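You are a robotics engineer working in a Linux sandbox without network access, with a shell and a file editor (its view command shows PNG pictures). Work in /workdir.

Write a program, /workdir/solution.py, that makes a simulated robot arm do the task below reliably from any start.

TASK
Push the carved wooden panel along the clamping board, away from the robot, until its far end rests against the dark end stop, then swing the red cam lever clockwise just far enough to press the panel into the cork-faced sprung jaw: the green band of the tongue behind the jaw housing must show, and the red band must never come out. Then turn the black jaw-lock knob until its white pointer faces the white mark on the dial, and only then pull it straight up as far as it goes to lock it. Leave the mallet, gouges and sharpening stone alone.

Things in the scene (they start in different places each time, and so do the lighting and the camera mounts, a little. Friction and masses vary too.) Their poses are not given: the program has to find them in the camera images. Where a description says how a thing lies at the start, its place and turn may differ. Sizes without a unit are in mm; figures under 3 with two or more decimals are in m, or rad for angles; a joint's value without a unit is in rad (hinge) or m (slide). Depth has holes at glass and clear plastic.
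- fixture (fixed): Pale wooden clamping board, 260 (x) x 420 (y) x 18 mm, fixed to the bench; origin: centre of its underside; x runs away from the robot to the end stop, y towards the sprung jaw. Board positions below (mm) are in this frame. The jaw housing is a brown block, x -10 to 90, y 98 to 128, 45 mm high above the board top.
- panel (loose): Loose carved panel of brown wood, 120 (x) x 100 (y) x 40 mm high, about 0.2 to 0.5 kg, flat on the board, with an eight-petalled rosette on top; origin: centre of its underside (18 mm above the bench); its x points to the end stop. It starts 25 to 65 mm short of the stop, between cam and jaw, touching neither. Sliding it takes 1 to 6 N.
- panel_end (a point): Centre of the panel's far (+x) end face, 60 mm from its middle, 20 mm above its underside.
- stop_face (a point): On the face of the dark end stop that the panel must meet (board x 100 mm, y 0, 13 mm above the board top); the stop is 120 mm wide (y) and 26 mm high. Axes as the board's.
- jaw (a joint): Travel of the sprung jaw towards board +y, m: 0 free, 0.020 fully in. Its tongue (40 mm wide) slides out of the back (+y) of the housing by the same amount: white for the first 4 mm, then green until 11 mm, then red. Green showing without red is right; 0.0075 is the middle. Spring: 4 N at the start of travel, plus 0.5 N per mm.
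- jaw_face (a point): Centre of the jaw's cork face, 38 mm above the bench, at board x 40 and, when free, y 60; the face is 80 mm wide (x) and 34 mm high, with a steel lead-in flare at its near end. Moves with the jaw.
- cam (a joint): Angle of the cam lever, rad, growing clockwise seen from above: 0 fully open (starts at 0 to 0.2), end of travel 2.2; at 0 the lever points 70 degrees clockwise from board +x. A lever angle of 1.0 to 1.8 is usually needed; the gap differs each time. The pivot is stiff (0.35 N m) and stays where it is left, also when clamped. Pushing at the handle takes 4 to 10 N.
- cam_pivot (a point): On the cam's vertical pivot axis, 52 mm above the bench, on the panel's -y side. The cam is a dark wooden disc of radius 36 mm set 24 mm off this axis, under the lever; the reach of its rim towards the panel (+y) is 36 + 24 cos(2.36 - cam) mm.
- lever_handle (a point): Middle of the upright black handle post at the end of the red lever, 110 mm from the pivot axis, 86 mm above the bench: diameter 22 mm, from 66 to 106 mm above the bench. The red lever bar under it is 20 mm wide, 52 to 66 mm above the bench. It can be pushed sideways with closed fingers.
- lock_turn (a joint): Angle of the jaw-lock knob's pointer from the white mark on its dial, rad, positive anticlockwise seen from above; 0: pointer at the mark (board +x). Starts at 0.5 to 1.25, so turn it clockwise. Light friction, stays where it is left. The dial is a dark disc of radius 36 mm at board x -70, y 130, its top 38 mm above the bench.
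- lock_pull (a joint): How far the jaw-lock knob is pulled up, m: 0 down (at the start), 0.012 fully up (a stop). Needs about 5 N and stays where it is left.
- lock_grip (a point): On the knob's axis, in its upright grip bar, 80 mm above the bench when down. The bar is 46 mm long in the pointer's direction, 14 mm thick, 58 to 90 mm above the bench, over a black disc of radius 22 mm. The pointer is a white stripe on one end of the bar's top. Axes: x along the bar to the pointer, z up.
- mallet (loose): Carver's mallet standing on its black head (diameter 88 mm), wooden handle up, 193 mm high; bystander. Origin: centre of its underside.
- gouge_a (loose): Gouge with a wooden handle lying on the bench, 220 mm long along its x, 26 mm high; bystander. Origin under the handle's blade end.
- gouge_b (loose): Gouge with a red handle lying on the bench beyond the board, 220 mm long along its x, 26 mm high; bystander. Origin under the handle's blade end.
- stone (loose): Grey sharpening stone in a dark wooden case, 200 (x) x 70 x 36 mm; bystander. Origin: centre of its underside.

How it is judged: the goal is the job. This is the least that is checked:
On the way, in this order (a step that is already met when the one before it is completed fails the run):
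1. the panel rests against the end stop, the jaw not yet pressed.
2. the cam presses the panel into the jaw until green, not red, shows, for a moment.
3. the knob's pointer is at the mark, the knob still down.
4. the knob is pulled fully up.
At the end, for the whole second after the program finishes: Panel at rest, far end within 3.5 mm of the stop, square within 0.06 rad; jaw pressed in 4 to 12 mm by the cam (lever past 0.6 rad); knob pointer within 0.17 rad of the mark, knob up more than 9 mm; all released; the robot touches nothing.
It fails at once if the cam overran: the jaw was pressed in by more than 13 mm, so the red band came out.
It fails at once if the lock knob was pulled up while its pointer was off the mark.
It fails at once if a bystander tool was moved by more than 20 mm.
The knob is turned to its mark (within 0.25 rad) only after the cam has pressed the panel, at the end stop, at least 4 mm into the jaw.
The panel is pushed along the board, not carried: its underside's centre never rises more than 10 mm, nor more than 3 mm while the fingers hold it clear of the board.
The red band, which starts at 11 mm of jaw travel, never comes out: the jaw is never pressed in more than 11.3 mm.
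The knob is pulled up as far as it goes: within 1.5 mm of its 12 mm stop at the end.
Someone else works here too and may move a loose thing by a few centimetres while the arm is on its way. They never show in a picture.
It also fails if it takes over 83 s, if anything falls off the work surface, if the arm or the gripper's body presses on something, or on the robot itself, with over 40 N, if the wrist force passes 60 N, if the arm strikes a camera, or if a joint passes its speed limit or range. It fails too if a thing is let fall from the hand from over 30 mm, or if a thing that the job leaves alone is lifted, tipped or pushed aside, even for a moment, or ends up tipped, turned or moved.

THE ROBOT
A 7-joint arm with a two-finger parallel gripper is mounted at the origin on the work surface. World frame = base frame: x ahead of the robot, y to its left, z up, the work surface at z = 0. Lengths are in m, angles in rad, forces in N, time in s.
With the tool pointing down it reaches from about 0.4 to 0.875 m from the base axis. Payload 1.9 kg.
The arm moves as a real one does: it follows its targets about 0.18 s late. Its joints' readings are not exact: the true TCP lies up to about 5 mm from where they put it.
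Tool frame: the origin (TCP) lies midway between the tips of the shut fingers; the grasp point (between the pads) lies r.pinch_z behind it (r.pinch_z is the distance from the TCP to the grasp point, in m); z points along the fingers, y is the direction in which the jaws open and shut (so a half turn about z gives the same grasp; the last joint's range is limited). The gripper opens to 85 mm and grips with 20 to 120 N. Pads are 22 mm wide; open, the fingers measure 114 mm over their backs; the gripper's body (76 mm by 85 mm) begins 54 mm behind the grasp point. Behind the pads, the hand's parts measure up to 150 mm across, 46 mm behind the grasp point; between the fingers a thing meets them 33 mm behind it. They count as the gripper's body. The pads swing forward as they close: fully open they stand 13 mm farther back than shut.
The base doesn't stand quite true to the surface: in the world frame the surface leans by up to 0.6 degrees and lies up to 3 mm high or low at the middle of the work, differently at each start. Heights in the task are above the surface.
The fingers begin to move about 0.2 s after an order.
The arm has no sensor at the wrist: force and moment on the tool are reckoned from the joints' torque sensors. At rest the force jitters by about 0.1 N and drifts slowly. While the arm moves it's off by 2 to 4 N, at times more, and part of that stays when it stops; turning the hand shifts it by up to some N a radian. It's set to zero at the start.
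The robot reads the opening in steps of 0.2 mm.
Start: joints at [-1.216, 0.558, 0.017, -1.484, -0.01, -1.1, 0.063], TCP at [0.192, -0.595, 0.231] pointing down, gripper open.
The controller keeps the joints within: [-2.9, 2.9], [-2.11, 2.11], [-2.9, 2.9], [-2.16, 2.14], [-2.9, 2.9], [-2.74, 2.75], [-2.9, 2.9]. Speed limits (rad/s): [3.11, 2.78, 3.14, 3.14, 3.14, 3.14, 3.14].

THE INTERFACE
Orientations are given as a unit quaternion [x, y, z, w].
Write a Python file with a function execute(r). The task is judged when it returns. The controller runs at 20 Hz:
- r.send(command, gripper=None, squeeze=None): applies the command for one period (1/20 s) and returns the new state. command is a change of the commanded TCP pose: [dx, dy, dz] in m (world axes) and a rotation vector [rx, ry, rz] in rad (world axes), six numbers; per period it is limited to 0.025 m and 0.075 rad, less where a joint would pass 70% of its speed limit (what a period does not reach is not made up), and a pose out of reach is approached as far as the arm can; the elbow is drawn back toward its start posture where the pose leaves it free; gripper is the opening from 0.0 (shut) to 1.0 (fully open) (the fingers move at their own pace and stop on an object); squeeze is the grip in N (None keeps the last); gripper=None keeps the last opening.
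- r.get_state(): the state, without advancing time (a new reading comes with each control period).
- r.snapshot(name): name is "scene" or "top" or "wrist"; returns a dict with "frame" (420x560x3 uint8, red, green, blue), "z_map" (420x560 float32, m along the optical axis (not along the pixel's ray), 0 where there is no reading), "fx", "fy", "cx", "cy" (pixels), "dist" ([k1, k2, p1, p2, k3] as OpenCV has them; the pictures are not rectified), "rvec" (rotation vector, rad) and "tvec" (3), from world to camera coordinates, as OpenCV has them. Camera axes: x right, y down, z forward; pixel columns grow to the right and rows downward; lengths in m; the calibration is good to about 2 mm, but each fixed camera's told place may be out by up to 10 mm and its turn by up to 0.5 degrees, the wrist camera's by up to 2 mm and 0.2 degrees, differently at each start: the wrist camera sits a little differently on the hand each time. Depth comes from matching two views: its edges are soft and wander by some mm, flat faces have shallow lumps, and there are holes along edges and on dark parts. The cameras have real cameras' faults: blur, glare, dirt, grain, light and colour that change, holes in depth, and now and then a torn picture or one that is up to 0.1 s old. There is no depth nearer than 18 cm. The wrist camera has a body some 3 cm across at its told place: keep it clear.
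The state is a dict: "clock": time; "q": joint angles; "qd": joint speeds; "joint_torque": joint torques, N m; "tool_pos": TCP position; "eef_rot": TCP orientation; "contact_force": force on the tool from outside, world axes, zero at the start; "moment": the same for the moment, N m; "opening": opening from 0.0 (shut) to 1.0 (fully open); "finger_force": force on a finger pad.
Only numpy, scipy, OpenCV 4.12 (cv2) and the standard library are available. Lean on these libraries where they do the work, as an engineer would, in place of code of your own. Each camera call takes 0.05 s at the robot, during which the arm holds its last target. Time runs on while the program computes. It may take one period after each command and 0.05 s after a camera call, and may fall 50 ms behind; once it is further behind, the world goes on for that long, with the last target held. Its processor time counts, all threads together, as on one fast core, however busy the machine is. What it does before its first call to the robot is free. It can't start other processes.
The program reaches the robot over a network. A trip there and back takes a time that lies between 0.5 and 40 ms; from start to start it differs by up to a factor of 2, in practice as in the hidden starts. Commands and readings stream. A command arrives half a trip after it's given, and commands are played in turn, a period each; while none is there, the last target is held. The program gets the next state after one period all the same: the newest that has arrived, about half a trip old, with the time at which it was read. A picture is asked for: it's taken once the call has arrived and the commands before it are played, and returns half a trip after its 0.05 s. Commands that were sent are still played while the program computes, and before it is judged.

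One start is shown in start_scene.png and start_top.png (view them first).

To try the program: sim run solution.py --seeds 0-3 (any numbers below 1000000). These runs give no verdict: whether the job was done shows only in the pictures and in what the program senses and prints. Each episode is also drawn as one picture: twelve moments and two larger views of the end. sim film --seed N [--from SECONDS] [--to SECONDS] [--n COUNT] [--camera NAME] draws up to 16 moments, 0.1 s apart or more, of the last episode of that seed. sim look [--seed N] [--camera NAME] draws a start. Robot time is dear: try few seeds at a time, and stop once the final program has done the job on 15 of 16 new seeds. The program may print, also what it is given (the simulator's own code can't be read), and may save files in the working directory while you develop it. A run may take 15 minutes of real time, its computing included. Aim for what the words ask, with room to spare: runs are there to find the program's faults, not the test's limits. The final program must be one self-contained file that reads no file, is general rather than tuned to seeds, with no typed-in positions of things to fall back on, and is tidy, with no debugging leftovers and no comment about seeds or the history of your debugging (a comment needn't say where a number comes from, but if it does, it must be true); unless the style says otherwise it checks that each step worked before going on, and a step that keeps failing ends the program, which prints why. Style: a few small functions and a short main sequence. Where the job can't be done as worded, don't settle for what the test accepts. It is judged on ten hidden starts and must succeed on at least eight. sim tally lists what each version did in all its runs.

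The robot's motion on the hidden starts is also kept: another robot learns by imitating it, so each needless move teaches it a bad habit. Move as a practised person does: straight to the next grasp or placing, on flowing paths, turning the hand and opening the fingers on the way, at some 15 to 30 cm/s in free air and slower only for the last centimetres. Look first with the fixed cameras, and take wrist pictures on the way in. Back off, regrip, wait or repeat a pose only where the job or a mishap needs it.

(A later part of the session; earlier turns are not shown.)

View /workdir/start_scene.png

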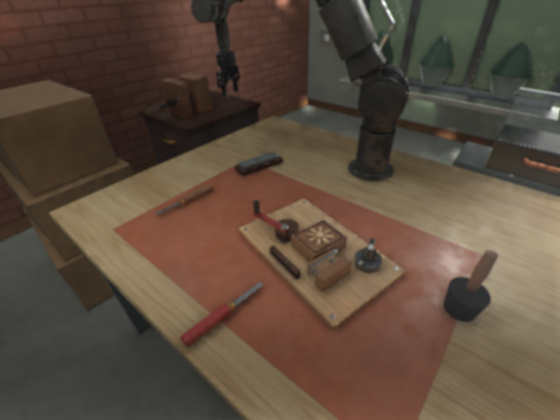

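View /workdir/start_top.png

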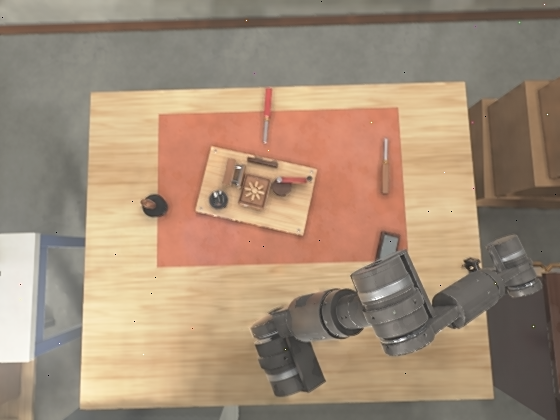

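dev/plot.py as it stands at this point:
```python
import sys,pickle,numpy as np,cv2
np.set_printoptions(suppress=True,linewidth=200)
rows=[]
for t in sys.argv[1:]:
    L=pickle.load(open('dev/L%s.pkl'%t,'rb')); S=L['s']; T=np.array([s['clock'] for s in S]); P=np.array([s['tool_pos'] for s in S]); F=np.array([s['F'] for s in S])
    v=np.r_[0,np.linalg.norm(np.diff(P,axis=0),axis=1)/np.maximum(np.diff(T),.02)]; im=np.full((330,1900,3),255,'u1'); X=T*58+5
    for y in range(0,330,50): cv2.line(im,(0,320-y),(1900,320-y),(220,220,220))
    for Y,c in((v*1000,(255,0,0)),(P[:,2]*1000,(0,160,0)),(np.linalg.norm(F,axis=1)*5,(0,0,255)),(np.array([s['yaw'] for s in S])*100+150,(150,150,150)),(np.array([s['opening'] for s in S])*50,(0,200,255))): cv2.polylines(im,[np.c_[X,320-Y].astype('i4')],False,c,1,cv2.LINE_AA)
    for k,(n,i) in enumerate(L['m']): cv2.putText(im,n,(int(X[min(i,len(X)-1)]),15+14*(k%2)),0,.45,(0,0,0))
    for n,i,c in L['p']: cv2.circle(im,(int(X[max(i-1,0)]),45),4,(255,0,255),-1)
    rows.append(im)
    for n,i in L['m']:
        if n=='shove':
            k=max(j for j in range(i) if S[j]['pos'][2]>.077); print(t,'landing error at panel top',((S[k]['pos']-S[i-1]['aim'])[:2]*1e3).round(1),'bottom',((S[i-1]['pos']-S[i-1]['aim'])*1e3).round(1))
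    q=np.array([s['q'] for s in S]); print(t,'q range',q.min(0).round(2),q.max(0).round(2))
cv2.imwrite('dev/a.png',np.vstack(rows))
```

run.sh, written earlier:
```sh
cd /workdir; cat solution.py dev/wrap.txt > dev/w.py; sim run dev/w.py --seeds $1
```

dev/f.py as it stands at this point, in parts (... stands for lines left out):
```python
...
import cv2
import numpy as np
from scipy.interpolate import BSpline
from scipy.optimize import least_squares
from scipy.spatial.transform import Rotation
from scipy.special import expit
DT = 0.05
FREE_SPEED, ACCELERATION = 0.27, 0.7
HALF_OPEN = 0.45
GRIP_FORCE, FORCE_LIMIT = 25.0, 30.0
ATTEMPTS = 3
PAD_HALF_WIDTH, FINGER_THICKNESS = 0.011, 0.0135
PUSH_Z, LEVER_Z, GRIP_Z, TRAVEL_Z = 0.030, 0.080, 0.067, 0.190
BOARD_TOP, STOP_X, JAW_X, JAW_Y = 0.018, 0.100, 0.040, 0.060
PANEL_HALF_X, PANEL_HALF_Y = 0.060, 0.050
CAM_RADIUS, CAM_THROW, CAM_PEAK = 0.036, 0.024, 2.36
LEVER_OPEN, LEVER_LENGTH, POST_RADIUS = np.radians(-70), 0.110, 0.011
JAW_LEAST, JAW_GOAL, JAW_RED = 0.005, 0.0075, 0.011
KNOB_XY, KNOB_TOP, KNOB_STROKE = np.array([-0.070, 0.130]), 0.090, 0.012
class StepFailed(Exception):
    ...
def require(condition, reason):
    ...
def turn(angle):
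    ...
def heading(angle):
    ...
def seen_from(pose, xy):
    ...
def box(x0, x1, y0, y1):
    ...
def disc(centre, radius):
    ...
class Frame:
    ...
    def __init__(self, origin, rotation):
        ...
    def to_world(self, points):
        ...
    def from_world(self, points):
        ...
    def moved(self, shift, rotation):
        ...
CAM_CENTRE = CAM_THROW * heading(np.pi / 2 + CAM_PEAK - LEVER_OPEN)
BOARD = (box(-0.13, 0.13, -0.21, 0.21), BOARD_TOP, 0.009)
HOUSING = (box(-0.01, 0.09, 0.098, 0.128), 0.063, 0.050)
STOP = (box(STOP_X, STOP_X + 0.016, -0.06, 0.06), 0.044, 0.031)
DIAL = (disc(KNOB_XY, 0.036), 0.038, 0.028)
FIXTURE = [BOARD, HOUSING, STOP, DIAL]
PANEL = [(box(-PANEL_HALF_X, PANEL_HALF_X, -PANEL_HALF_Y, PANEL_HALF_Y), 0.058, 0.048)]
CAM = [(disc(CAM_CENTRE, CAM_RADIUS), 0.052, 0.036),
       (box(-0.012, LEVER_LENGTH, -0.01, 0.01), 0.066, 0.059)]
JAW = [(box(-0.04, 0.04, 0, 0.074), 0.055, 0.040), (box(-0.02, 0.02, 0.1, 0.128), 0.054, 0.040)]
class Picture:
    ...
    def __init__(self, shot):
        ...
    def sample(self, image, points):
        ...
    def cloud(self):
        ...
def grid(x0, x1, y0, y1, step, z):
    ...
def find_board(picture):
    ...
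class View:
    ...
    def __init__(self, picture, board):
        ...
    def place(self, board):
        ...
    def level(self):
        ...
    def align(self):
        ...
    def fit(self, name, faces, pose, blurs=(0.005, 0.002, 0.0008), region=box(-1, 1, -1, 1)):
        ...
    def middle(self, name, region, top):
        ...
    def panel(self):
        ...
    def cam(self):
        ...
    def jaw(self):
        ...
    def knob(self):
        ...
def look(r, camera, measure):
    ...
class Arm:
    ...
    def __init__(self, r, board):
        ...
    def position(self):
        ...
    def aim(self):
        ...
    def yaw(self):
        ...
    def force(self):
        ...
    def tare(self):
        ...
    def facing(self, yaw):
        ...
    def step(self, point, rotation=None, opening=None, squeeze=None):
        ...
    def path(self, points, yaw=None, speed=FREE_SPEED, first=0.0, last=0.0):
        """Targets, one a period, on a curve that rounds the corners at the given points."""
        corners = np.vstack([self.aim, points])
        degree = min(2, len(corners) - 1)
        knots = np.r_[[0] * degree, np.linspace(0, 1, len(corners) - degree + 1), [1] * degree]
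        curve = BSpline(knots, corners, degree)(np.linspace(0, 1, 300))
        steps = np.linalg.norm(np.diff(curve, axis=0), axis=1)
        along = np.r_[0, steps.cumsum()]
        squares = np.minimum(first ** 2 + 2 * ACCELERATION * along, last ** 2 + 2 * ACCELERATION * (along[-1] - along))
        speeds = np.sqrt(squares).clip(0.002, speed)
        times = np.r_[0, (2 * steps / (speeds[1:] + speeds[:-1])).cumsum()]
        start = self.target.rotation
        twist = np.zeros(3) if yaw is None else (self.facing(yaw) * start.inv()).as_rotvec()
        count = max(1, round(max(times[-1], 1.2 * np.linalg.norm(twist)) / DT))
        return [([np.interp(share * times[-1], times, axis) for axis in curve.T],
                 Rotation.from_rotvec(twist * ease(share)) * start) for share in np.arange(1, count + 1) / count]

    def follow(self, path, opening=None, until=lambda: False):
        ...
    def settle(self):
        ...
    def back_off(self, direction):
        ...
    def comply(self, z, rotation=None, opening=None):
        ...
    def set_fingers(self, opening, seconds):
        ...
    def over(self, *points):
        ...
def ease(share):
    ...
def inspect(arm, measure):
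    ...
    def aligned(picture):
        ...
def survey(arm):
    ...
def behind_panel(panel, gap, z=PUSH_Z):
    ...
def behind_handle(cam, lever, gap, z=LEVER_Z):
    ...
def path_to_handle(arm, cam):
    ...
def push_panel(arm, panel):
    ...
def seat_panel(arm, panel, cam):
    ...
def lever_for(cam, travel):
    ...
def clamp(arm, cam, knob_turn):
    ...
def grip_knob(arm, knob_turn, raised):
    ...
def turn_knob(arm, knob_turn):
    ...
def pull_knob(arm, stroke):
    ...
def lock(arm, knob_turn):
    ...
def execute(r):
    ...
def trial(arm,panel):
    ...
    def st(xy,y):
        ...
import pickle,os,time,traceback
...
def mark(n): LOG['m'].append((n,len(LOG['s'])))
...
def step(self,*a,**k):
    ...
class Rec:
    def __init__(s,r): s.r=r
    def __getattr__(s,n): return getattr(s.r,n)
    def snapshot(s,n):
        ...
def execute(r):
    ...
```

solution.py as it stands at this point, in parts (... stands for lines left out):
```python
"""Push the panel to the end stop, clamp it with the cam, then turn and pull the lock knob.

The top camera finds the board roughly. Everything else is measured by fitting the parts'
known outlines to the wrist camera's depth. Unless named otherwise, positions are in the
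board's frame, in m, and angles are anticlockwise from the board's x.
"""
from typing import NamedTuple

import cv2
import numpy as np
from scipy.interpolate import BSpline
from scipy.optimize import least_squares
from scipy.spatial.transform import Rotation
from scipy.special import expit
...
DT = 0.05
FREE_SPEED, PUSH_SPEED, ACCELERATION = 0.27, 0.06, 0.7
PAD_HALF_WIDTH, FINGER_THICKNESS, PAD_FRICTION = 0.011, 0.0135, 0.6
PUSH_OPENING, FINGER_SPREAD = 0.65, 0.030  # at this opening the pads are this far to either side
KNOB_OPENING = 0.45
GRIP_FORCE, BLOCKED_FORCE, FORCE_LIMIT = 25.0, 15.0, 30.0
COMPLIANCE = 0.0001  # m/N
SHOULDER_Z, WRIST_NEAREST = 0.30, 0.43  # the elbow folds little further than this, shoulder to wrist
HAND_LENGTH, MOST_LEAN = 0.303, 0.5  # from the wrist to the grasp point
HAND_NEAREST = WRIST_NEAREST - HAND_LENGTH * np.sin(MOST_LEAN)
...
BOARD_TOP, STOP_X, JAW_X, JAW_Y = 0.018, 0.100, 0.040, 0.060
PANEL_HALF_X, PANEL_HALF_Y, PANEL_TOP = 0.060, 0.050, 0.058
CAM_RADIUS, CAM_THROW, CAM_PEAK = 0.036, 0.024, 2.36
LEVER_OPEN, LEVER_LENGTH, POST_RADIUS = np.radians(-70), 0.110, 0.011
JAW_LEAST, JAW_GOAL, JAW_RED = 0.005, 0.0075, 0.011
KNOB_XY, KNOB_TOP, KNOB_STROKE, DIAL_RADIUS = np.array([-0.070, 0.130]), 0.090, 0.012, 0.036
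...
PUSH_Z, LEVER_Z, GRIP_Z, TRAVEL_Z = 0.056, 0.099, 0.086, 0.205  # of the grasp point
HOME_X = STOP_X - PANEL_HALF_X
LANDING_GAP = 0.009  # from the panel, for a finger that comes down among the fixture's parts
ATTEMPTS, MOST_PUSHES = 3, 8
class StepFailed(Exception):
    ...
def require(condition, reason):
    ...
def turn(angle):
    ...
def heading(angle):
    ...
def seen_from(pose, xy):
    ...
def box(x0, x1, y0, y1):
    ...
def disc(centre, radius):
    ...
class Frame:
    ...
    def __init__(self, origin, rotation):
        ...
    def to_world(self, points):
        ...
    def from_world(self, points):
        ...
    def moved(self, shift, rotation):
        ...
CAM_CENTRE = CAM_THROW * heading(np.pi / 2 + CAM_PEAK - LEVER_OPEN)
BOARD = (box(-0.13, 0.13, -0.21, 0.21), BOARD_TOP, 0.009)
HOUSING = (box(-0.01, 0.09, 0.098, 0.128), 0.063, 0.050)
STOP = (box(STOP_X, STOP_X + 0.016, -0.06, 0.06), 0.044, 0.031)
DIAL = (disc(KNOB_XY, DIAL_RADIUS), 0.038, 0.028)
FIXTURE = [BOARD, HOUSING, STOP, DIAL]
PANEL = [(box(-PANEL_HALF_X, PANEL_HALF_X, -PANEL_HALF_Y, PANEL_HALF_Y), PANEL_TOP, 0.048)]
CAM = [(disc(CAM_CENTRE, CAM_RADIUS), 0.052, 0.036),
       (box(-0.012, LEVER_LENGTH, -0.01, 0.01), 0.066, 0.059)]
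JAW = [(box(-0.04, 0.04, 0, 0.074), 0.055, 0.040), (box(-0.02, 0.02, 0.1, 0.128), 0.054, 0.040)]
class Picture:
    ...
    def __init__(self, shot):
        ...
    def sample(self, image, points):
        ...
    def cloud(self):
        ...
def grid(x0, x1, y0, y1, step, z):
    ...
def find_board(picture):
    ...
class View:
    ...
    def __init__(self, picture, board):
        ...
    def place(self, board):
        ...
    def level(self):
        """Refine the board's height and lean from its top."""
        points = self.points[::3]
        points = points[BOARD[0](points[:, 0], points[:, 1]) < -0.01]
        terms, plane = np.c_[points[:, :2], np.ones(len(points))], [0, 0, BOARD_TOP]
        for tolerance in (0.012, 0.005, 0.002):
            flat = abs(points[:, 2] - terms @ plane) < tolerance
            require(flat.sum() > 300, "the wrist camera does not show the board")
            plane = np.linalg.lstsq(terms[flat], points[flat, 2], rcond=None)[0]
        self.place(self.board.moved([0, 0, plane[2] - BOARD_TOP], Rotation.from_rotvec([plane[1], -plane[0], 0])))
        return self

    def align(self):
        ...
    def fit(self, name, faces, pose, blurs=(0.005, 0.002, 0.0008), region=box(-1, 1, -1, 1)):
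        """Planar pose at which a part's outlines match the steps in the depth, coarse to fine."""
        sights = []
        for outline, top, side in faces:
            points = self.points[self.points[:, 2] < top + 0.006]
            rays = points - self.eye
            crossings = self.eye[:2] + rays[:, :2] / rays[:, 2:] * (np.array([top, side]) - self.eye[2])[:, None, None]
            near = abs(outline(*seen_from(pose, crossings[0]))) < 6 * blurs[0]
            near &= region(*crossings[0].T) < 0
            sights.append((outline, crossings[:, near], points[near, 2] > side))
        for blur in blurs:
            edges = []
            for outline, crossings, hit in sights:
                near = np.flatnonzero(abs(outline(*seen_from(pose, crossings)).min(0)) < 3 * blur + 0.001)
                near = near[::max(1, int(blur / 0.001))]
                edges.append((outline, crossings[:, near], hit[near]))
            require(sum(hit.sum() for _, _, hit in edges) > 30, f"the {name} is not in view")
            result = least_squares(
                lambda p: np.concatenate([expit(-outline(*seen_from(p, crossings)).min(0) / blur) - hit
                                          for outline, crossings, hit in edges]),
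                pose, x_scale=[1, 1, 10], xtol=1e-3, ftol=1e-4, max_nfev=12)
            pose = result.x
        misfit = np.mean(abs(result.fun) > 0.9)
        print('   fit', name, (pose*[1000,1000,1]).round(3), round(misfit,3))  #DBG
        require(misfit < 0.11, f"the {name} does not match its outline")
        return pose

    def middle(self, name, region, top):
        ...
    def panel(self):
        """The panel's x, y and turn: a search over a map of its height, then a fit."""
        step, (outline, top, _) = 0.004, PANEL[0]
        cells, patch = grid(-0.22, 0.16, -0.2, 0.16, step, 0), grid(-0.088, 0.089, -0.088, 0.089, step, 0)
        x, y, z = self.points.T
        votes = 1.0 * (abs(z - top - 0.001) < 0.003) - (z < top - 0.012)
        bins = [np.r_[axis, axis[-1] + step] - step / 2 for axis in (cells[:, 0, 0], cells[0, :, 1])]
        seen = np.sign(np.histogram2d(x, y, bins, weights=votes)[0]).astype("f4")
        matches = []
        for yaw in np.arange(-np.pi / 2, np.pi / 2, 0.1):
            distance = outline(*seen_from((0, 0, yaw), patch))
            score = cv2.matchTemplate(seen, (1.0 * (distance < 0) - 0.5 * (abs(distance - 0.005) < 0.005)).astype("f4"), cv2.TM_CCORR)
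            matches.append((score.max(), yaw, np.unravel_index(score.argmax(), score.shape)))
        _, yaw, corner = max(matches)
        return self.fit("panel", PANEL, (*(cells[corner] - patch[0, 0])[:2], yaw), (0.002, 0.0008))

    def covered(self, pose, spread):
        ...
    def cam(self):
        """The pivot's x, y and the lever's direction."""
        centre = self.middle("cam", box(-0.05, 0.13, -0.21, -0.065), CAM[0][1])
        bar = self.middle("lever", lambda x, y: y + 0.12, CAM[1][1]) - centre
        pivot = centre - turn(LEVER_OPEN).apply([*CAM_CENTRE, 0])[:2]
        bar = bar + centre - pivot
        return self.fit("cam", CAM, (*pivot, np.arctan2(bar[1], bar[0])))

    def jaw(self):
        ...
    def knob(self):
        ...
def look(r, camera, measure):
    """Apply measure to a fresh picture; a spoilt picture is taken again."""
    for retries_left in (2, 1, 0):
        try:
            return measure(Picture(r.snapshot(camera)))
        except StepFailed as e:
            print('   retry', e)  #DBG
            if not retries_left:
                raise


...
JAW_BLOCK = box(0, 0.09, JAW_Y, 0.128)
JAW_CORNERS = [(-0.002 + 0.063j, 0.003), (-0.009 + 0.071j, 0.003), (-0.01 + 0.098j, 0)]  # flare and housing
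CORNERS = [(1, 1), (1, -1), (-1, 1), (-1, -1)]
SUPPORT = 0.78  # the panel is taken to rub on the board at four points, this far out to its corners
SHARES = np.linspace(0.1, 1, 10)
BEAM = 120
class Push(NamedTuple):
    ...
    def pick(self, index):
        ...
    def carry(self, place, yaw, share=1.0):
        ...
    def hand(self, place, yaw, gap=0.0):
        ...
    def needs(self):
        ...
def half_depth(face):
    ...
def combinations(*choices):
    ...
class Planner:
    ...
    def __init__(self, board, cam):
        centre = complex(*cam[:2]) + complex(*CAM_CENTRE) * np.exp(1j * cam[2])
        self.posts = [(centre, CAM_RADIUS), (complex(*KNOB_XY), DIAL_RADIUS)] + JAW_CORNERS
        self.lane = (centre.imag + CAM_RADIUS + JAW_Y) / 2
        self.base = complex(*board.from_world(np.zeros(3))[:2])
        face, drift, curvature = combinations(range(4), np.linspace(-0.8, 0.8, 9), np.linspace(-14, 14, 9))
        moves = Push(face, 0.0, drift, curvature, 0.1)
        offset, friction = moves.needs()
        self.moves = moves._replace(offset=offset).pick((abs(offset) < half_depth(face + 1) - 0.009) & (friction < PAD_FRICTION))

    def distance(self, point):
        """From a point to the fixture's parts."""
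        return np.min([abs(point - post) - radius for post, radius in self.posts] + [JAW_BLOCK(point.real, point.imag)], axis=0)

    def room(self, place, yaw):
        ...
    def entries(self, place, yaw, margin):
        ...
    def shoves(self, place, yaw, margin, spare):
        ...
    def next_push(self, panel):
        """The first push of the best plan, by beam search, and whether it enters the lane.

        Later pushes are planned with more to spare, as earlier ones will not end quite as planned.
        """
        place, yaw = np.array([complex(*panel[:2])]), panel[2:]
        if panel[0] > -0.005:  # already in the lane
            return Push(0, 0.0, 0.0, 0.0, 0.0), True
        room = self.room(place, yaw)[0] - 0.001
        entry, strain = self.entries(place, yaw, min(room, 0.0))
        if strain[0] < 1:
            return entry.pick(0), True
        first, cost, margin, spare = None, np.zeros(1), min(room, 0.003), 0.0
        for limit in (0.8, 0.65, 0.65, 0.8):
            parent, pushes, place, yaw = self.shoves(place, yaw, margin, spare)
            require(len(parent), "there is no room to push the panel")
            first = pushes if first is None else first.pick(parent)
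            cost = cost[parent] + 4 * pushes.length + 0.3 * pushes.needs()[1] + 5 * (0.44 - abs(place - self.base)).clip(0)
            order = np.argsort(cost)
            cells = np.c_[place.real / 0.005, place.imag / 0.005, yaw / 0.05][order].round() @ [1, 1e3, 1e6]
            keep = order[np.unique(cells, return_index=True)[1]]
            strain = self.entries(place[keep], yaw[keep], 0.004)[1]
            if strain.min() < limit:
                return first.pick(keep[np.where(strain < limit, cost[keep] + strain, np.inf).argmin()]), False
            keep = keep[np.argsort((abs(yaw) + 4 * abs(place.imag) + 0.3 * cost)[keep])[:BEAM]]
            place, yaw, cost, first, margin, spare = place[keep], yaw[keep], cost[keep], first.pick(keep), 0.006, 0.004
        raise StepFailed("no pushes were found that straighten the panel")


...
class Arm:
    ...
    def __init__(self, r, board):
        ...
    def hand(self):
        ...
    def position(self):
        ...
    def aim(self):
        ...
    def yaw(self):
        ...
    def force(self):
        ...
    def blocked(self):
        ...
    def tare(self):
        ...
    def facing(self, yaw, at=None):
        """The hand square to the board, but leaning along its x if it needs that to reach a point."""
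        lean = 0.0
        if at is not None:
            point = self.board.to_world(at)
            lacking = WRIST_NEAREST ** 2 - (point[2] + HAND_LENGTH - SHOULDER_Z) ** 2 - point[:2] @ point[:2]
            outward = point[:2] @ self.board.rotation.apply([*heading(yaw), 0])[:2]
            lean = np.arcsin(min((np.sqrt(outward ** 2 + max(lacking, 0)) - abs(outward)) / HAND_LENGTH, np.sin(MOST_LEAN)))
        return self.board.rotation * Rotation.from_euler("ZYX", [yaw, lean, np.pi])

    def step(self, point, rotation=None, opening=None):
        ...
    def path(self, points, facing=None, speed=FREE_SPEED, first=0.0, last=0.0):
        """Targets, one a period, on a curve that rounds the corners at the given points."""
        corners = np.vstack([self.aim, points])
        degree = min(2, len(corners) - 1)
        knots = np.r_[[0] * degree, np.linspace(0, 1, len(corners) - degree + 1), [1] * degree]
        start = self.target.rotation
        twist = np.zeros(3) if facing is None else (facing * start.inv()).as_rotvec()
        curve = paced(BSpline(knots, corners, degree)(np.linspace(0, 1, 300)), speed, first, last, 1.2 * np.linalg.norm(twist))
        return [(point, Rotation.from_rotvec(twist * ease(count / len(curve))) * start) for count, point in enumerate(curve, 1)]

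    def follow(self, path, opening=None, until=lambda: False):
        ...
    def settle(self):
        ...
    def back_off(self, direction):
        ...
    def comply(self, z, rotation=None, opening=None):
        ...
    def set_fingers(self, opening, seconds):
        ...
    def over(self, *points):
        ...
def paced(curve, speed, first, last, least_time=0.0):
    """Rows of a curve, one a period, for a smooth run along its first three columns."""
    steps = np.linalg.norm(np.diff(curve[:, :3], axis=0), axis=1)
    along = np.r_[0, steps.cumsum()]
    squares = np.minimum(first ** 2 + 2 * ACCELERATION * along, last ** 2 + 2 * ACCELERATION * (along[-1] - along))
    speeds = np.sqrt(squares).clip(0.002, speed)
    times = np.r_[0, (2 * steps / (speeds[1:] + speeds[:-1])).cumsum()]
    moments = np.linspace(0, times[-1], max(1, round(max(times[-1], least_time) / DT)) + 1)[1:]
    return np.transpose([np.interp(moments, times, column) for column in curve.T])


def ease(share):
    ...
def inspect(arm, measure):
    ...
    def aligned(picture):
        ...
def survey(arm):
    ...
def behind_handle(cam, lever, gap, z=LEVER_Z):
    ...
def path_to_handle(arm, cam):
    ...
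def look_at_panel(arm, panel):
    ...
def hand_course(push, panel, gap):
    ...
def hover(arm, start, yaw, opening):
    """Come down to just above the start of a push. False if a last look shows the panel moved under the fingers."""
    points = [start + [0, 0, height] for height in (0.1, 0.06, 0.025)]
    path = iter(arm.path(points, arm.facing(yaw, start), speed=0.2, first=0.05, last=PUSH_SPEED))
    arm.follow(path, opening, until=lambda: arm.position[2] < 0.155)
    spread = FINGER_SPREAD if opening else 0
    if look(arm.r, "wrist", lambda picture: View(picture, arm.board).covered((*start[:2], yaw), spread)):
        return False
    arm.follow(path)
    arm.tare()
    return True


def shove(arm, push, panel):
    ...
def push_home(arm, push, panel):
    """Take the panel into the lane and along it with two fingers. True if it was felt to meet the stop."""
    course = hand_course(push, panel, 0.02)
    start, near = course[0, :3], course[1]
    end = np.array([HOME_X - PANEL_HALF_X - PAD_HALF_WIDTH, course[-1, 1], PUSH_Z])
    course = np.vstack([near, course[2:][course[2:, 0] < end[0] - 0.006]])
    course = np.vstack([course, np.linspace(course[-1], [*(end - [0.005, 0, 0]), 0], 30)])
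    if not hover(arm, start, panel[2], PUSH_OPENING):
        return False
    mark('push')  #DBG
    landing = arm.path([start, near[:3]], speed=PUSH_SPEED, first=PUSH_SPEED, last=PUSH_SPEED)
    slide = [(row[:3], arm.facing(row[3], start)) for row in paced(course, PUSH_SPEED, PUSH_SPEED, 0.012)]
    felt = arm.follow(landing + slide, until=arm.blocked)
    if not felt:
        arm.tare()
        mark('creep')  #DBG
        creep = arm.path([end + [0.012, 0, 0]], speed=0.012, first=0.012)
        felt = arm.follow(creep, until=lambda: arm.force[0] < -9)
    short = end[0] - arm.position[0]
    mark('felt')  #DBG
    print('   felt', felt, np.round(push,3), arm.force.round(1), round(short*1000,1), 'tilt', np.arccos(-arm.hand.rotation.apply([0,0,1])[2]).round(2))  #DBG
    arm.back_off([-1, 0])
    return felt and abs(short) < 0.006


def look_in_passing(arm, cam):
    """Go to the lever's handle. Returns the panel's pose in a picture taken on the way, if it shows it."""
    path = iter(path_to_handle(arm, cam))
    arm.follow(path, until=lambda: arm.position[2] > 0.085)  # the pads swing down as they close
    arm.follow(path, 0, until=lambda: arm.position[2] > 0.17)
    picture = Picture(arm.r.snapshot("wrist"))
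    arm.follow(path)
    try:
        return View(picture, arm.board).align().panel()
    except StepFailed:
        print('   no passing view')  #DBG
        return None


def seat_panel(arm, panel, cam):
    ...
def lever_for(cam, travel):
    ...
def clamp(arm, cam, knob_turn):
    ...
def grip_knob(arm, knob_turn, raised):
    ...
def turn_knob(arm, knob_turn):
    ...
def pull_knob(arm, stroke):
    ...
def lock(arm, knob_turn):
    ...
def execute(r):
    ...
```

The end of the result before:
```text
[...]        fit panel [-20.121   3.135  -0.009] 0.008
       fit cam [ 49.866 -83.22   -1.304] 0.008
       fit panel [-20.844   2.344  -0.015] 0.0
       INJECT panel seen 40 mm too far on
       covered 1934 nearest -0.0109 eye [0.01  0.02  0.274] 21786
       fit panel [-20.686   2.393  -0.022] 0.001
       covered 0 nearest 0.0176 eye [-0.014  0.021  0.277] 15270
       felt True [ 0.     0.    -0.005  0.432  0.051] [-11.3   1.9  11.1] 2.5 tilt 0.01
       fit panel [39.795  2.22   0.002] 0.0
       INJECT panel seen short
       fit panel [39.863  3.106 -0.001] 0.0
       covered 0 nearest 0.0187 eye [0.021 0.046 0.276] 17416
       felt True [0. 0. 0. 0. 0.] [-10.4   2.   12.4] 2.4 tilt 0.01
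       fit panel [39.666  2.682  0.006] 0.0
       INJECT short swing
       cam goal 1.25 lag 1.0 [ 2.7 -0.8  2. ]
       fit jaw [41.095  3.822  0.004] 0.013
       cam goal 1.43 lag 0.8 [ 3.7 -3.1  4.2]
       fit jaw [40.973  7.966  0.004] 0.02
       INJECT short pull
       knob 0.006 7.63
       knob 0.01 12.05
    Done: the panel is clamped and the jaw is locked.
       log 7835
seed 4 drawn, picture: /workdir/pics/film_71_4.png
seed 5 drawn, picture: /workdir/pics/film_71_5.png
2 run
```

```bash
cd /workdir && sh dev/run.sh 32,41,43,48 && python3 dev/plot.py $(grep -o 'log [0-9]*' dev/o.txt | cut -d' ' -f2)
```

View /workdir/dev/a.png

```text
seed 32: ran (28.46 s, 0.06 s of it while the program computed)
  peaks : {'wrist_N': 38.83, 'joint_speed': 0.39}
       fit panel [-29.497  -2.385   0.946] 0.0
       fit cam [ 50.223 -79.155  -1.342] 0.01
       fit panel [-29.886  -4.26    0.946] 0.0
       covered 0 nearest 0.0068 eye [0.084 0.086 0.275] 13890
       shove [  2.     0.04  -0.2  -10.5    0.06] to [-83.49 -28.93   0.32] [ 1.8 -1.4  0.2]
       fit panel [-82.491 -27.826   0.313] 0.0
       covered 0 nearest 0.0175 eye [-0.083 -0.011  0.27 ] 11226
       felt True [ 0.     0.     0.069 -2.697  0.116] [-9.7  0.7  1.5] 1.3 tilt 0.16
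       fit panel [39.902 -1.385  0.002] 0.0
       cam goal 1.25 lag 0.6 [ 8.2 -2.6  0.3]
       fit jaw [42.198  8.365  0.013] 0.021
       knob -0.009 12.55
    Done: the panel is clamped and the jaw is locked.
       log 9563
seed 41: ran (26.97 s, 0.06 s of it while the program computed)
  peaks : {'wrist_N': 28.76, 'joint_speed': 0.36}
       fit panel [-33.926  -6.216   0.924] 0.001
       fit cam [ 50.097 -79.779  -1.398] 0.004
       fit panel [-34.555  -7.277   0.916] 0.0
       covered 0 nearest 0.0078 eye [0.076 0.083 0.276] 14292
       shove [  2.     0.03   0.   -10.5    0.04] to [-64.78 -33.03   0.5 ] [ 1.3 -0.  -1.6]
       fit panel [-61.522 -29.776   0.482] 0.0
       covered 0 nearest 0.0185 eye [-0.075 -0.018  0.276] 11578
       felt True [ 0.     0.     0.11  -5.853  0.082] [-10.8   0.2  11.9] 2.2 tilt 0.01
       fit panel [39.637 -1.463  0.001] 0.002
       cam goal 1.28 lag 0.9 [ 6.8 -0.8 -0.1]
       fit jaw [40.973  7.06   0.006] 0.016
       knob 0.006 12.07
    Done: the panel is clamped and the jaw is locked.
       log 3597
seed 43: ran (31.18 s, 0.07 s of it while the program computed)
  peaks : {'wrist_N': 29.62, 'joint_speed': 0.37}
       fit panel [-31.408   2.495  -0.732] 0.003
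       fit cam [ 50.471 -83.542  -1.278] 0.006
       fit panel [-32.983   1.312  -0.729] 0.002
       covered 0 nearest 0.0086 eye [-0.024  0.017  0.274] 16034
       shove [ 0.   -0.03  0.   10.5   0.01] to [-25.19  -4.94  -0.62] [-0.3  0.1  0.9]
       fit panel [-24.473  -6.801  -0.604] 0.006
       covered 0 nearest 0.0091 eye [ 0.114 -0.051  0.277] 14670
       shove [ 2.   -0.03  0.   10.5   0.05] to [-71.04   9.77  -0.08] [ 0.1  0.3 -0.3]
       fit panel [-66.778  10.4    -0.064] 0.008
       covered 0 nearest 0.0188 eye [-0.063  0.025  0.271] 11972
       felt True [ 0.     0.    -0.063  0.663  0.097] [-10.2   0.4   0.7] 3.4 tilt 0.15
       fit panel [38.875  1.265  0.005] 0.001
       cam goal 1.47 lag 0.6 [ 6.9 -0.2  0.9]
       fit jaw [40.368  7.407  0.01 ] 0.016
       knob -0.016 11.69
    Done: the panel is clamped and the jaw is locked.
       log 8859
seed 48: ran (26.92 s, 0.05 s of it while the program computed)
  peaks : {'wrist_N': 27.65, 'joint_speed': 0.36}
       fit panel [-33.86  -14.287   0.782] 0.003
       fit cam [ 50.328 -79.407  -1.317] 0.004
       fit panel [-34.959 -15.293   0.775] 0.0
       covered 0 nearest 0.009 eye [0.086 0.064 0.274] 14173
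       shove [  2.     0.03   0.   -10.5    0.03] to [-59.32 -32.6    0.46] [0.6 2.4 0.1]
       fit panel [-58.396 -28.279   0.452] 0.002
       covered 0 nearest 0.0172 eye [-0.07  -0.012  0.276] 12140
       felt True [ 0.     0.     0.113 -5.755  0.078] [-11.1  -0.3  11.2] 3.7 tilt 0.0
       fit panel [39.866 -1.269  0.001] 0.0
       cam goal 1.26 lag 0.8 [ 7.9 -0.2  0.9]
       fit jaw [42.235  8.062  0.017] 0.02
       knob -0.006 12.26
    Done: the panel is clamped and the jaw is locked.
       log 6345
4 run
9563 q range [-1.22  0.24 -0.28 -2.14 -0.21 -1.12 -1.4 ] [ 0.59  0.76  0.28 -1.48  0.29 -0.55  0.39]
3597 q range [-1.22  0.28 -0.26 -2.12 -0.22 -1.13 -1.58] [ 0.47  0.8   0.28 -1.35  0.26 -0.42  0.14]
8859 q range [-1.22  0.26 -0.35 -2.14 -0.21 -1.1  -1.7 ] [ 0.54  0.79  0.3  -1.37  0.28 -0.41  0.36]
6345 q range [-1.22  0.26 -0.24 -2.14 -0.2  -1.14 -1.54] [ 0.59  0.8   0.3  -1.39  0.31 -0.39  0.21]
```

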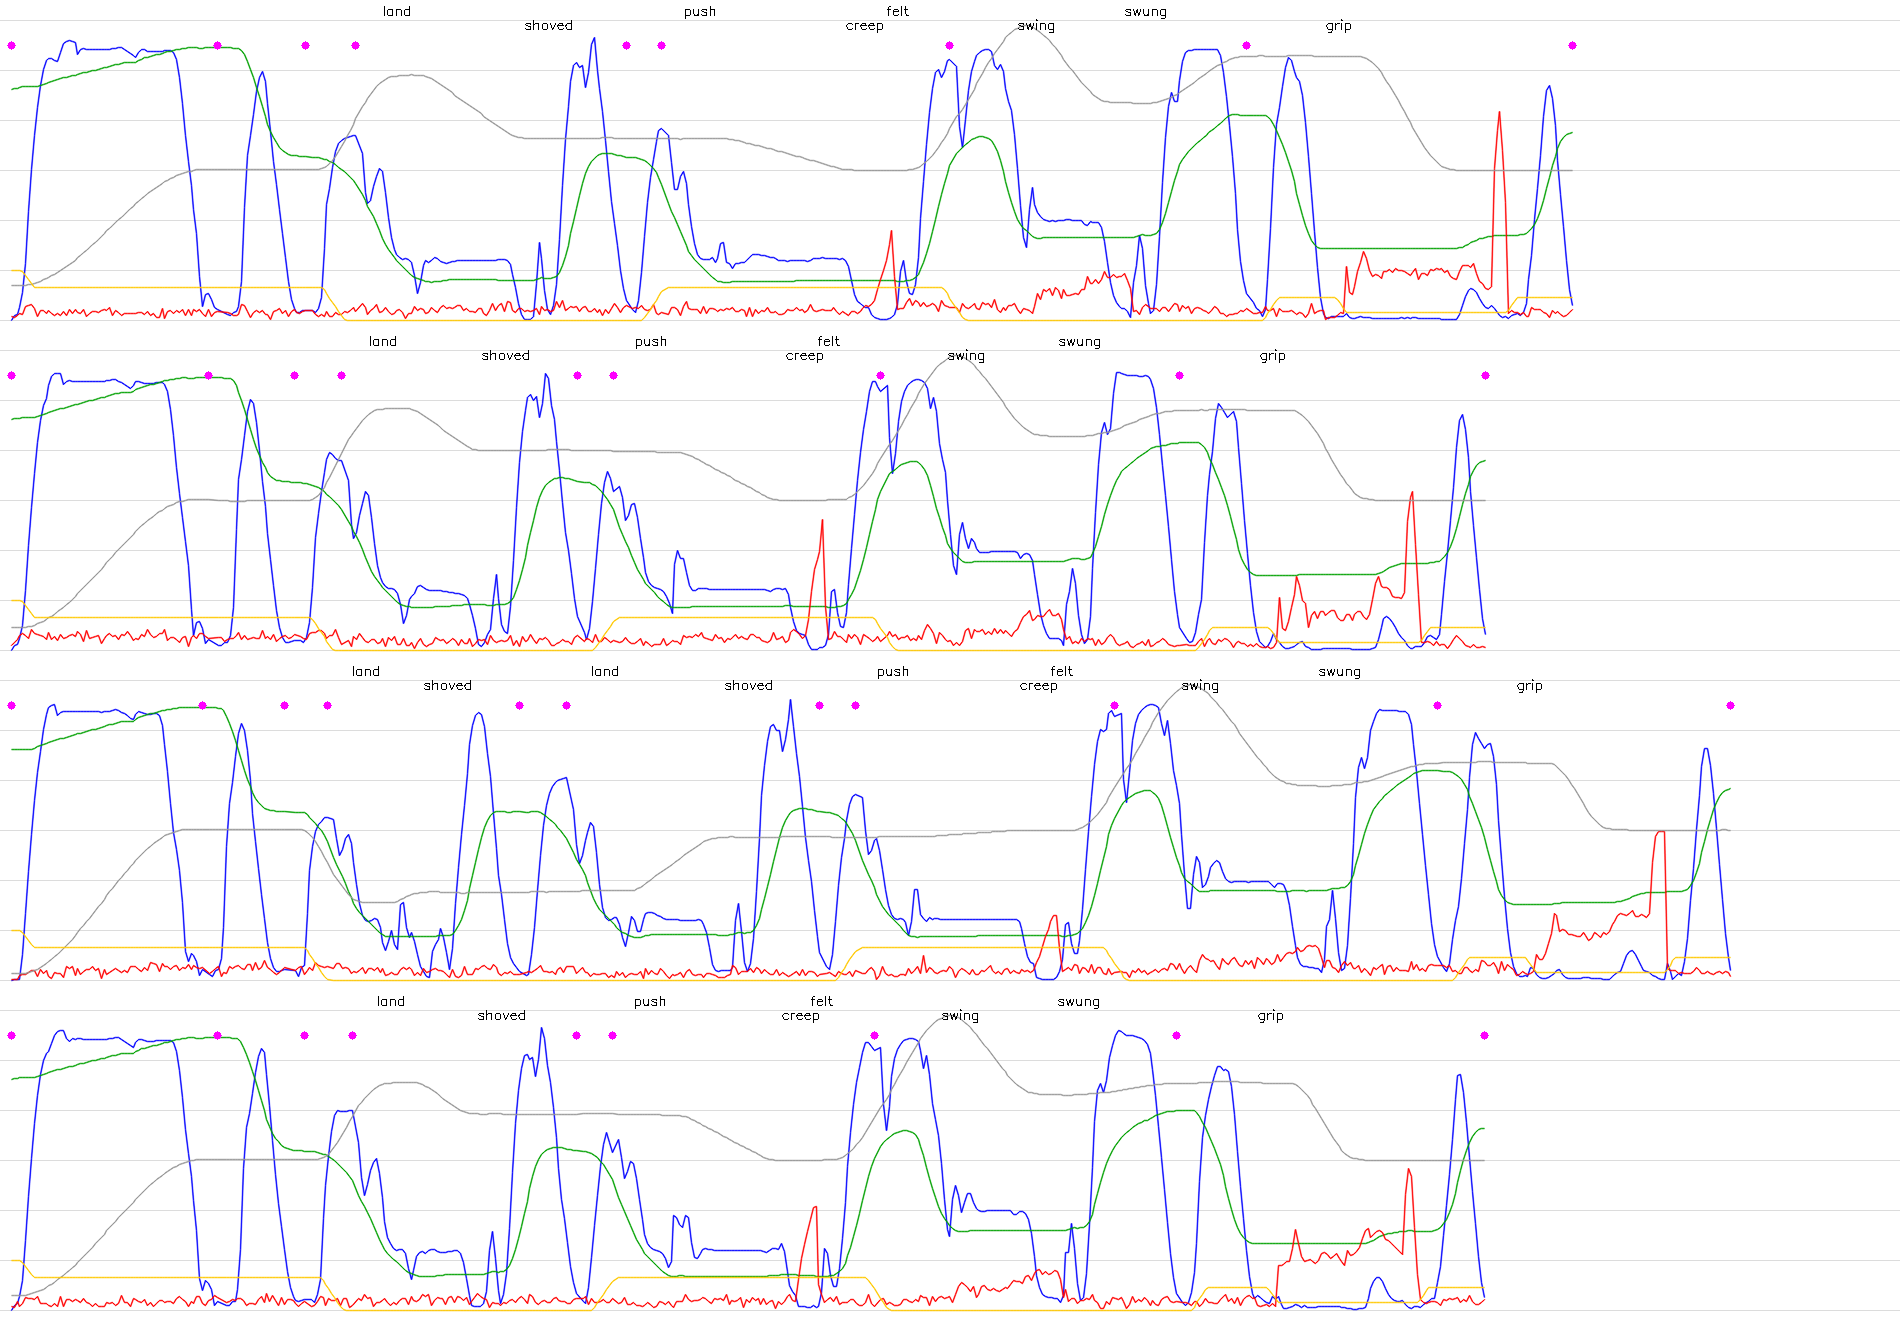

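```bash
cd /workdir && cp solution.py dev/dbg.py && python3 - <<'E'
s=''.join(l for l in open('solution.py') if '#DBG' not in l)
def rep(a,b):
    global s
    assert s.count(a)==1,a
    s=s.replace(a,b)
rep("except StepFailed as e:","except StepFailed:")
rep("abs(short) < 0.006","abs(short) < 0.008")
rep('''known outlines to the wrist camera's depth. Unless named otherwise, positions are in the
board's frame, in m, and angles are anticlockwise from the board's x.''',
'''known outlines to the wrist camera's depth. A panel that lies askew is first steered straight.
Unless named otherwise, positions are in the board's frame, in m, and angles are anticlockwise
from the board's x. The hand's position is that of its grasp point.''')
rep('''            score = cv2.matchTemplate(seen, (1.0 * (distance < 0) - 0.5 * (abs(distance - 0.005) < 0.005)).astype("f4"), cv2.TM_CCORR)
''','''            template = 1.0 * (distance < 0) - 0.5 * (abs(distance - 0.005) < 0.005)
            score = cv2.matchTemplate(seen, template.astype("f4"), cv2.TM_CCORR)
''')
rep('''            crossings = self.eye[:2] + rays[:, :2] / rays[:, 2:] * (np.array([top, side]) - self.eye[2])[:, None, None]
''','''            drops = np.array([top, side]) - self.eye[2]
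            crossings = self.eye[:2] + rays[:, :2] / rays[:, 2:] * drops[:, None, None]
''')
rep('''        bar = self.middle("lever", lambda x, y: y + 0.12, CAM[1][1]) - centre
        pivot = centre - turn(LEVER_OPEN).apply([*CAM_CENTRE, 0])[:2]
        bar = bar + centre - pivot
''','''        pivot = centre - turn(LEVER_OPEN).apply([*CAM_CENTRE, 0])[:2]
        bar = self.middle("lever", lambda x, y: y + 0.12, CAM[1][1]) - pivot
''')
rep('''        self.moves = moves._replace(offset=offset).pick((abs(offset) < half_depth(face + 1) - 0.009) & (friction < PAD_FRICTION))
''','''        possible = (abs(offset) < half_depth(face + 1) - 0.009) & (friction < PAD_FRICTION)
        self.moves = moves._replace(offset=offset).pick(possible)
''')
rep('''        return np.min([abs(point - post) - radius for post, radius in self.posts] + [JAW_BLOCK(point.real, point.imag)], axis=0)
''','''        return np.min([abs(point - post) - radius for post, radius in self.posts]
                      + [JAW_BLOCK(point.real, point.imag)], axis=0)
''')
rep('''            cost = cost[parent] + 4 * pushes.length + 0.3 * pushes.needs()[1] + 5 * (0.44 - abs(place - self.base)).clip(0)
''','''            too_near = (0.44 - abs(place - self.base)).clip(0)
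            cost = cost[parent] + 4 * pushes.length + 0.3 * pushes.needs()[1] + 5 * too_near
''')
rep('''            place, yaw, cost, first, margin, spare = place[keep], yaw[keep], cost[keep], first.pick(keep), 0.006, 0.004
''','''            place, yaw, cost, first = place[keep], yaw[keep], cost[keep], first.pick(keep)
            margin, spare = 0.006, 0.004
''')
rep('''            lean = np.arcsin(min((np.sqrt(outward ** 2 + max(lacking, 0)) - abs(outward)) / HAND_LENGTH, np.sin(MOST_LEAN)))
''','''            shift = np.sqrt(outward ** 2 + max(lacking, 0)) - abs(outward)
            lean = np.arcsin(min(shift / HAND_LENGTH, np.sin(MOST_LEAN)))
''')
rep('''        curve = paced(BSpline(knots, corners, degree)(np.linspace(0, 1, 300)), speed, first, last, 1.2 * np.linalg.norm(twist))
        return [(point, Rotation.from_rotvec(twist * ease(count / len(curve))) * start) for count, point in enumerate(curve, 1)]
''','''        curve = BSpline(knots, corners, degree)(np.linspace(0, 1, 300))
        curve = paced(curve, speed, first, last, least_time=1.2 * np.linalg.norm(twist))
        return [(point, Rotation.from_rotvec(twist * ease(count / len(curve))) * start)
                for count, point in enumerate(curve, 1)]
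''')
rep('''    squares = np.minimum(first ** 2 + 2 * ACCELERATION * along, last ** 2 + 2 * ACCELERATION * (along[-1] - along))
''','''    squares = np.minimum(first ** 2 + 2 * ACCELERATION * along,
                         last ** 2 + 2 * ACCELERATION * (along[-1] - along))
''')
rep('''    """Come down to just above the start of a push. False if a last look shows the panel moved under the fingers."""''',
'''    """Come down to just above a push's start. False if someone has moved the panel under the fingers."""''')
rep('''        self.place(self.board.moved([0, 0, plane[2] - BOARD_TOP], Rotation.from_rotvec([plane[1], -plane[0], 0])))
''','''        lean = Rotation.from_rotvec([plane[1], -plane[0], 0])
        self.place(self.board.moved([0, 0, plane[2] - BOARD_TOP], lean))
''')
open('solution.py','w').write(s)
E
awk 'length>112{print FILENAME": "FNR": "length}' solution.py; python3 -m pyflakes solution.py 2>&1 | head; for n in $(grep -oE '\b[A-Z][A-Z_]{2,}\b' solution.py | sort | uniq -u); do echo once: $n; done; grep -n -i -e dbg -e seed -e 'mark(' -e print solution.py; wc -l solution.py; sed -n '/^# -* the job/,$p' solution.py
```

```text
solution.py: 374: 113
solution.py: 388: 116
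once: INTER_NEAREST
once: TM_CCORR
once: ZYX
761:        print("Done: the panel is clamped and the jaw is locked.")
763:        print(f"Stopped: {reason}.")
763 solution.py
# ---------------------------------------------------------------- the job

def inspect(arm, measure):
    """Come to rest, refresh the board's pose from a wrist picture and measure something in it."""
    def aligned(picture):
        view = View(picture, arm.board).align()
        return view.board, measure(view)

    arm.settle()
    arm.board, result = look(arm.r, "wrist", aligned)
    return result


def survey(arm):
    """Measure the panel, the cam and the knob's turn from above the board."""
    arm.follow(arm.path([[0.03, -0.01, 0.29]], arm.facing(0)), PUSH_OPENING)
    return inspect(arm, lambda view: (view.panel(), view.cam(), view.knob()[0]))


def behind_handle(cam, lever, gap, z=LEVER_Z):
    """Where the tool stands with a finger's back a gap short of the lever's handle."""
    return [*(cam[:2] + LEVER_LENGTH * heading(lever)
              + (POST_RADIUS + FINGER_THICKNESS + gap) * heading(lever + np.pi / 2)), z]


def path_to_handle(arm, cam):
    """The way to just behind the handle, arriving with a finger's back towards it."""
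    lever = cam[2]
    points = arm.over(behind_handle(cam, lever, 0.025, TRAVEL_Z), behind_handle(cam, lever, 0.022),
                      behind_handle(cam, lever, 0.012))
    return arm.path(points, arm.facing(min(lever + np.pi, 1.45), points[-1]), last=0.04)


def look_at_panel(arm, panel):
    """Measure the panel afresh from above, on the way to the next push."""
    yaw = np.clip(arm.yaw, -0.8, 0.8)
    point = [*(panel[:2] - 0.03 * heading(yaw)), 0.18]
    flowing = arm.aim[2] > point[2] and abs(panel[2]) < 0.1  # a plain push leaves room for a picture's lag
    arm.follow(arm.path(arm.over(point), arm.facing(yaw, point), last=0.12 if flowing else 0))
    if not flowing:
        arm.settle()
    return look(arm.r, "wrist", lambda picture: View(picture, arm.board).level().panel())


def hand_course(push, panel, gap):
    """Rows of the hand's x, y, z and yaw, from a gap short of the panel to the end of a push."""
    places, yaws = push.carry(complex(*panel[:2]), panel[2], np.r_[np.zeros(5), np.linspace(0, 1, 30)])
    hand = push.hand(places, yaws, np.r_[np.linspace(gap, 0, 6), np.zeros(29)])
    return np.c_[hand.real, hand.imag, np.full(len(hand), PUSH_Z), yaws]


def hover(arm, start, yaw, opening):
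    """Come down to just above a push's start. False if someone has moved the panel under the fingers."""
    points = [start + [0, 0, height] for height in (0.1, 0.06, 0.025)]
    path = iter(arm.path(points, arm.facing(yaw, start), speed=0.2, first=0.05, last=PUSH_SPEED))
    arm.follow(path, opening, until=lambda: arm.position[2] < 0.155)
    spread = FINGER_SPREAD if opening else 0
    if look(arm.r, "wrist", lambda picture: View(picture, arm.board).covered((*start[:2], yaw), spread)):
        return False
    arm.follow(path)
    arm.tare()
    return True


def shove(arm, push, panel):
    """Steer the panel with shut fingers. Returns where it should then lie."""
    course = hand_course(push, panel, LANDING_GAP)
    course[:, 3] -= np.round(course[:, 3].mean() / (np.pi / 2)) * np.pi / 2  # any side of the fingers will do
    if not hover(arm, course[0, :3], course[0, 3], 0):
        return panel
    landing = arm.path([course[0, :3]], speed=PUSH_SPEED, first=PUSH_SPEED)
    slide = [(row[:3], arm.facing(row[3], row[:3])) for row in paced(course, PUSH_SPEED, 0, 0)]
    if not arm.follow(landing + slide, until=arm.blocked):
        arm.settle()
    place, yaw = push.carry(complex(*panel[:2]), panel[2])
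    arm.back_off(-heading(yaw + push.face * np.pi / 2))
    return np.array([place.real, place.imag, yaw])


def push_home(arm, push, panel):
    """Take the panel into the lane and along it with two fingers. True if it was felt to meet the stop."""
    course = hand_course(push, panel, 0.02)
    start, near = course[0, :3], course[1]
    end = np.array([HOME_X - PANEL_HALF_X - PAD_HALF_WIDTH, course[-1, 1], PUSH_Z])
    course = np.vstack([near, course[2:][course[2:, 0] < end[0] - 0.006]])
    course = np.vstack([course, np.linspace(course[-1], [*(end - [0.005, 0, 0]), 0], 30)])
    if not hover(arm, start, panel[2], PUSH_OPENING):
        return False
    landing = arm.path([start, near[:3]], speed=PUSH_SPEED, first=PUSH_SPEED, last=PUSH_SPEED)
    slide = [(row[:3], arm.facing(row[3], start)) for row in paced(course, PUSH_SPEED, PUSH_SPEED, 0.012)]
    felt = arm.follow(landing + slide, until=arm.blocked)
    if not felt:
        arm.tare()
        creep = arm.path([end + [0.012, 0, 0]], speed=0.012, first=0.012)
        felt = arm.follow(creep, until=lambda: arm.force[0] < -9)
    short = end[0] - arm.position[0]
    arm.back_off([-1, 0])
    return felt and abs(short) < 0.008


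def look_in_passing(arm, cam):
    """Go to the lever's handle. Returns the panel's pose in a picture taken on the way, if it shows it."""
    path = iter(path_to_handle(arm, cam))
    arm.follow(path, until=lambda: arm.position[2] > 0.085)  # the pads swing down as they close
    arm.follow(path, 0, until=lambda: arm.position[2] > 0.17)
    picture = Picture(arm.r.snapshot("wrist"))
    arm.follow(path)
    try:
        return View(picture, arm.board).align().panel()
    except StepFailed:
        return None


def seat_panel(arm, panel, cam):
    """Straighten the panel if need be, and push it against the end stop."""
    planner = Planner(arm.board, cam)
    for _ in range(MOST_PUSHES):
        panel = look_at_panel(arm, panel)
        push, enters_lane = planner.next_push(panel)
        if not enters_lane:
            panel = shove(arm, push, panel)
        elif push_home(arm, push, panel):
            panel = look_in_passing(arm, cam)
            if panel is None or (HOME_X - panel[0] < 0.0025 and abs(panel[2]) < 0.05):
                return
    raise StepFailed("the panel does not reach the end stop")


def lever_for(cam, travel):
    """Direction of the lever at which the cam presses the jaw in by a given travel."""
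    cosine = (JAW_Y + travel - 2 * PANEL_HALF_Y - cam[1] - CAM_RADIUS) / CAM_THROW
    require(abs(cosine) < 0.98, "the cam cannot press the jaw in far enough")
    return LEVER_OPEN - CAM_PEAK + np.arccos(cosine)


def clamp(arm, cam, knob_turn):
    """Swing the lever to the angle the geometry gives, and check the jaw on the way to the knob."""
    wanted = JAW_GOAL
    for attempt in range(ATTEMPTS):
        if attempt:
            arm.follow(path_to_handle(arm, cam))
        lever = lever_for(cam, wanted)
        arm.tare()
        arc = [behind_handle(cam, angle, 0) for angle in np.linspace(cam[2], lever, 16)]
        arm.follow(arm.path(arc, arm.facing(lever + np.pi, arc[-1]), speed=0.1, first=0.04, last=0.02))
        # The arm yields under the load, so the swing ends on where the hand is, not its target.
        back = heading(lever + np.pi / 2)
        arm.follow(arm.path([behind_handle(cam, lever, -0.009)], speed=0.012, first=0.012),
                   until=lambda: (arm.position - arc[-1])[:2] @ back < 0.001)
        arm.back_off(back)
        arm.follow(arm.path(arm.over([-0.005, 0.085, TRAVEL_Z + 0.015]), arm.facing(knob_turn)))
        travel = inspect(arm, View.jaw)
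        require(travel < JAW_RED, "the cam overran: the red band is out")
        if travel > JAW_LEAST:
            return
        cam, wanted = np.r_[cam[:2], lever], wanted + min(JAW_GOAL - travel, 0.004)
    raise StepFailed("the green band does not come out")


def grip_knob(arm, knob_turn, raised):
    """Come down astride the knob's bar and close on it. True if the bar is between the pads."""
    down = [[*KNOB_XY, 0.16], [*KNOB_XY, 0.13], [*KNOB_XY, GRIP_Z + raised]]
    arm.follow(arm.path(down, arm.facing(knob_turn)), KNOB_OPENING)
    arm.settle()
    arm.tare()
    arm.set_fingers(0, 0.45)
    return 0.1 < arm.state["opening"] < 0.25


def turn_knob(arm, knob_turn):
    """Turn the held knob to the mark without raising it. True if it got there."""
    z, count = arm.aim[2], 4 + round(1.2 * abs(knob_turn) / DT)
    for share in np.arange(1, count + 12) / count:
        arm.comply(z, arm.facing(knob_turn * (1 - ease(min(share, 1)))))
        if share >= 1 and abs(arm.yaw) < 0.03:
            return True
    return False


def pull_knob(arm, stroke):
    """Pull the held knob up, slowly at the end, until its stop is felt."""
    z = arm.aim[2]
    top = z + stroke
    while z < top + 0.012:
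        z += DT * (0.03 if z < top else 0.008)
        arm.comply(z)
        if arm.force[2] < (-10 if arm.position[2] > top - 0.001 else -25):
            break


def lock(arm, knob_turn):
    """Lock the jaw with the knob, and check the knob once the hand has risen from it."""
    raised = 0.0
    for _ in range(ATTEMPTS):
        if grip_knob(arm, knob_turn, raised) and turn_knob(arm, knob_turn):
            pull_knob(arm, KNOB_STROKE - raised)
        arm.set_fingers(KNOB_OPENING, 0.35)
        arm.follow(arm.path([[*KNOB_XY, TRAVEL_Z]]))
        knob_turn, raised = inspect(arm, View.knob)
        if abs(knob_turn) < 0.12 and raised > KNOB_STROKE - 0.001:
            return
    raise StepFailed("the knob is not fully up at its mark")


def execute(r):
    try:
        arm = Arm(r, look(r, "top", find_board))
        panel, cam, knob_turn = survey(arm)
        seat_panel(arm, panel, cam)
        clamp(arm, cam, knob_turn)
        lock(arm, knob_turn)
        print("Done: the panel is clamped and the jaw is locked.")
    except StepFailed as reason:
        print(f"Stopped: {reason}.")
```

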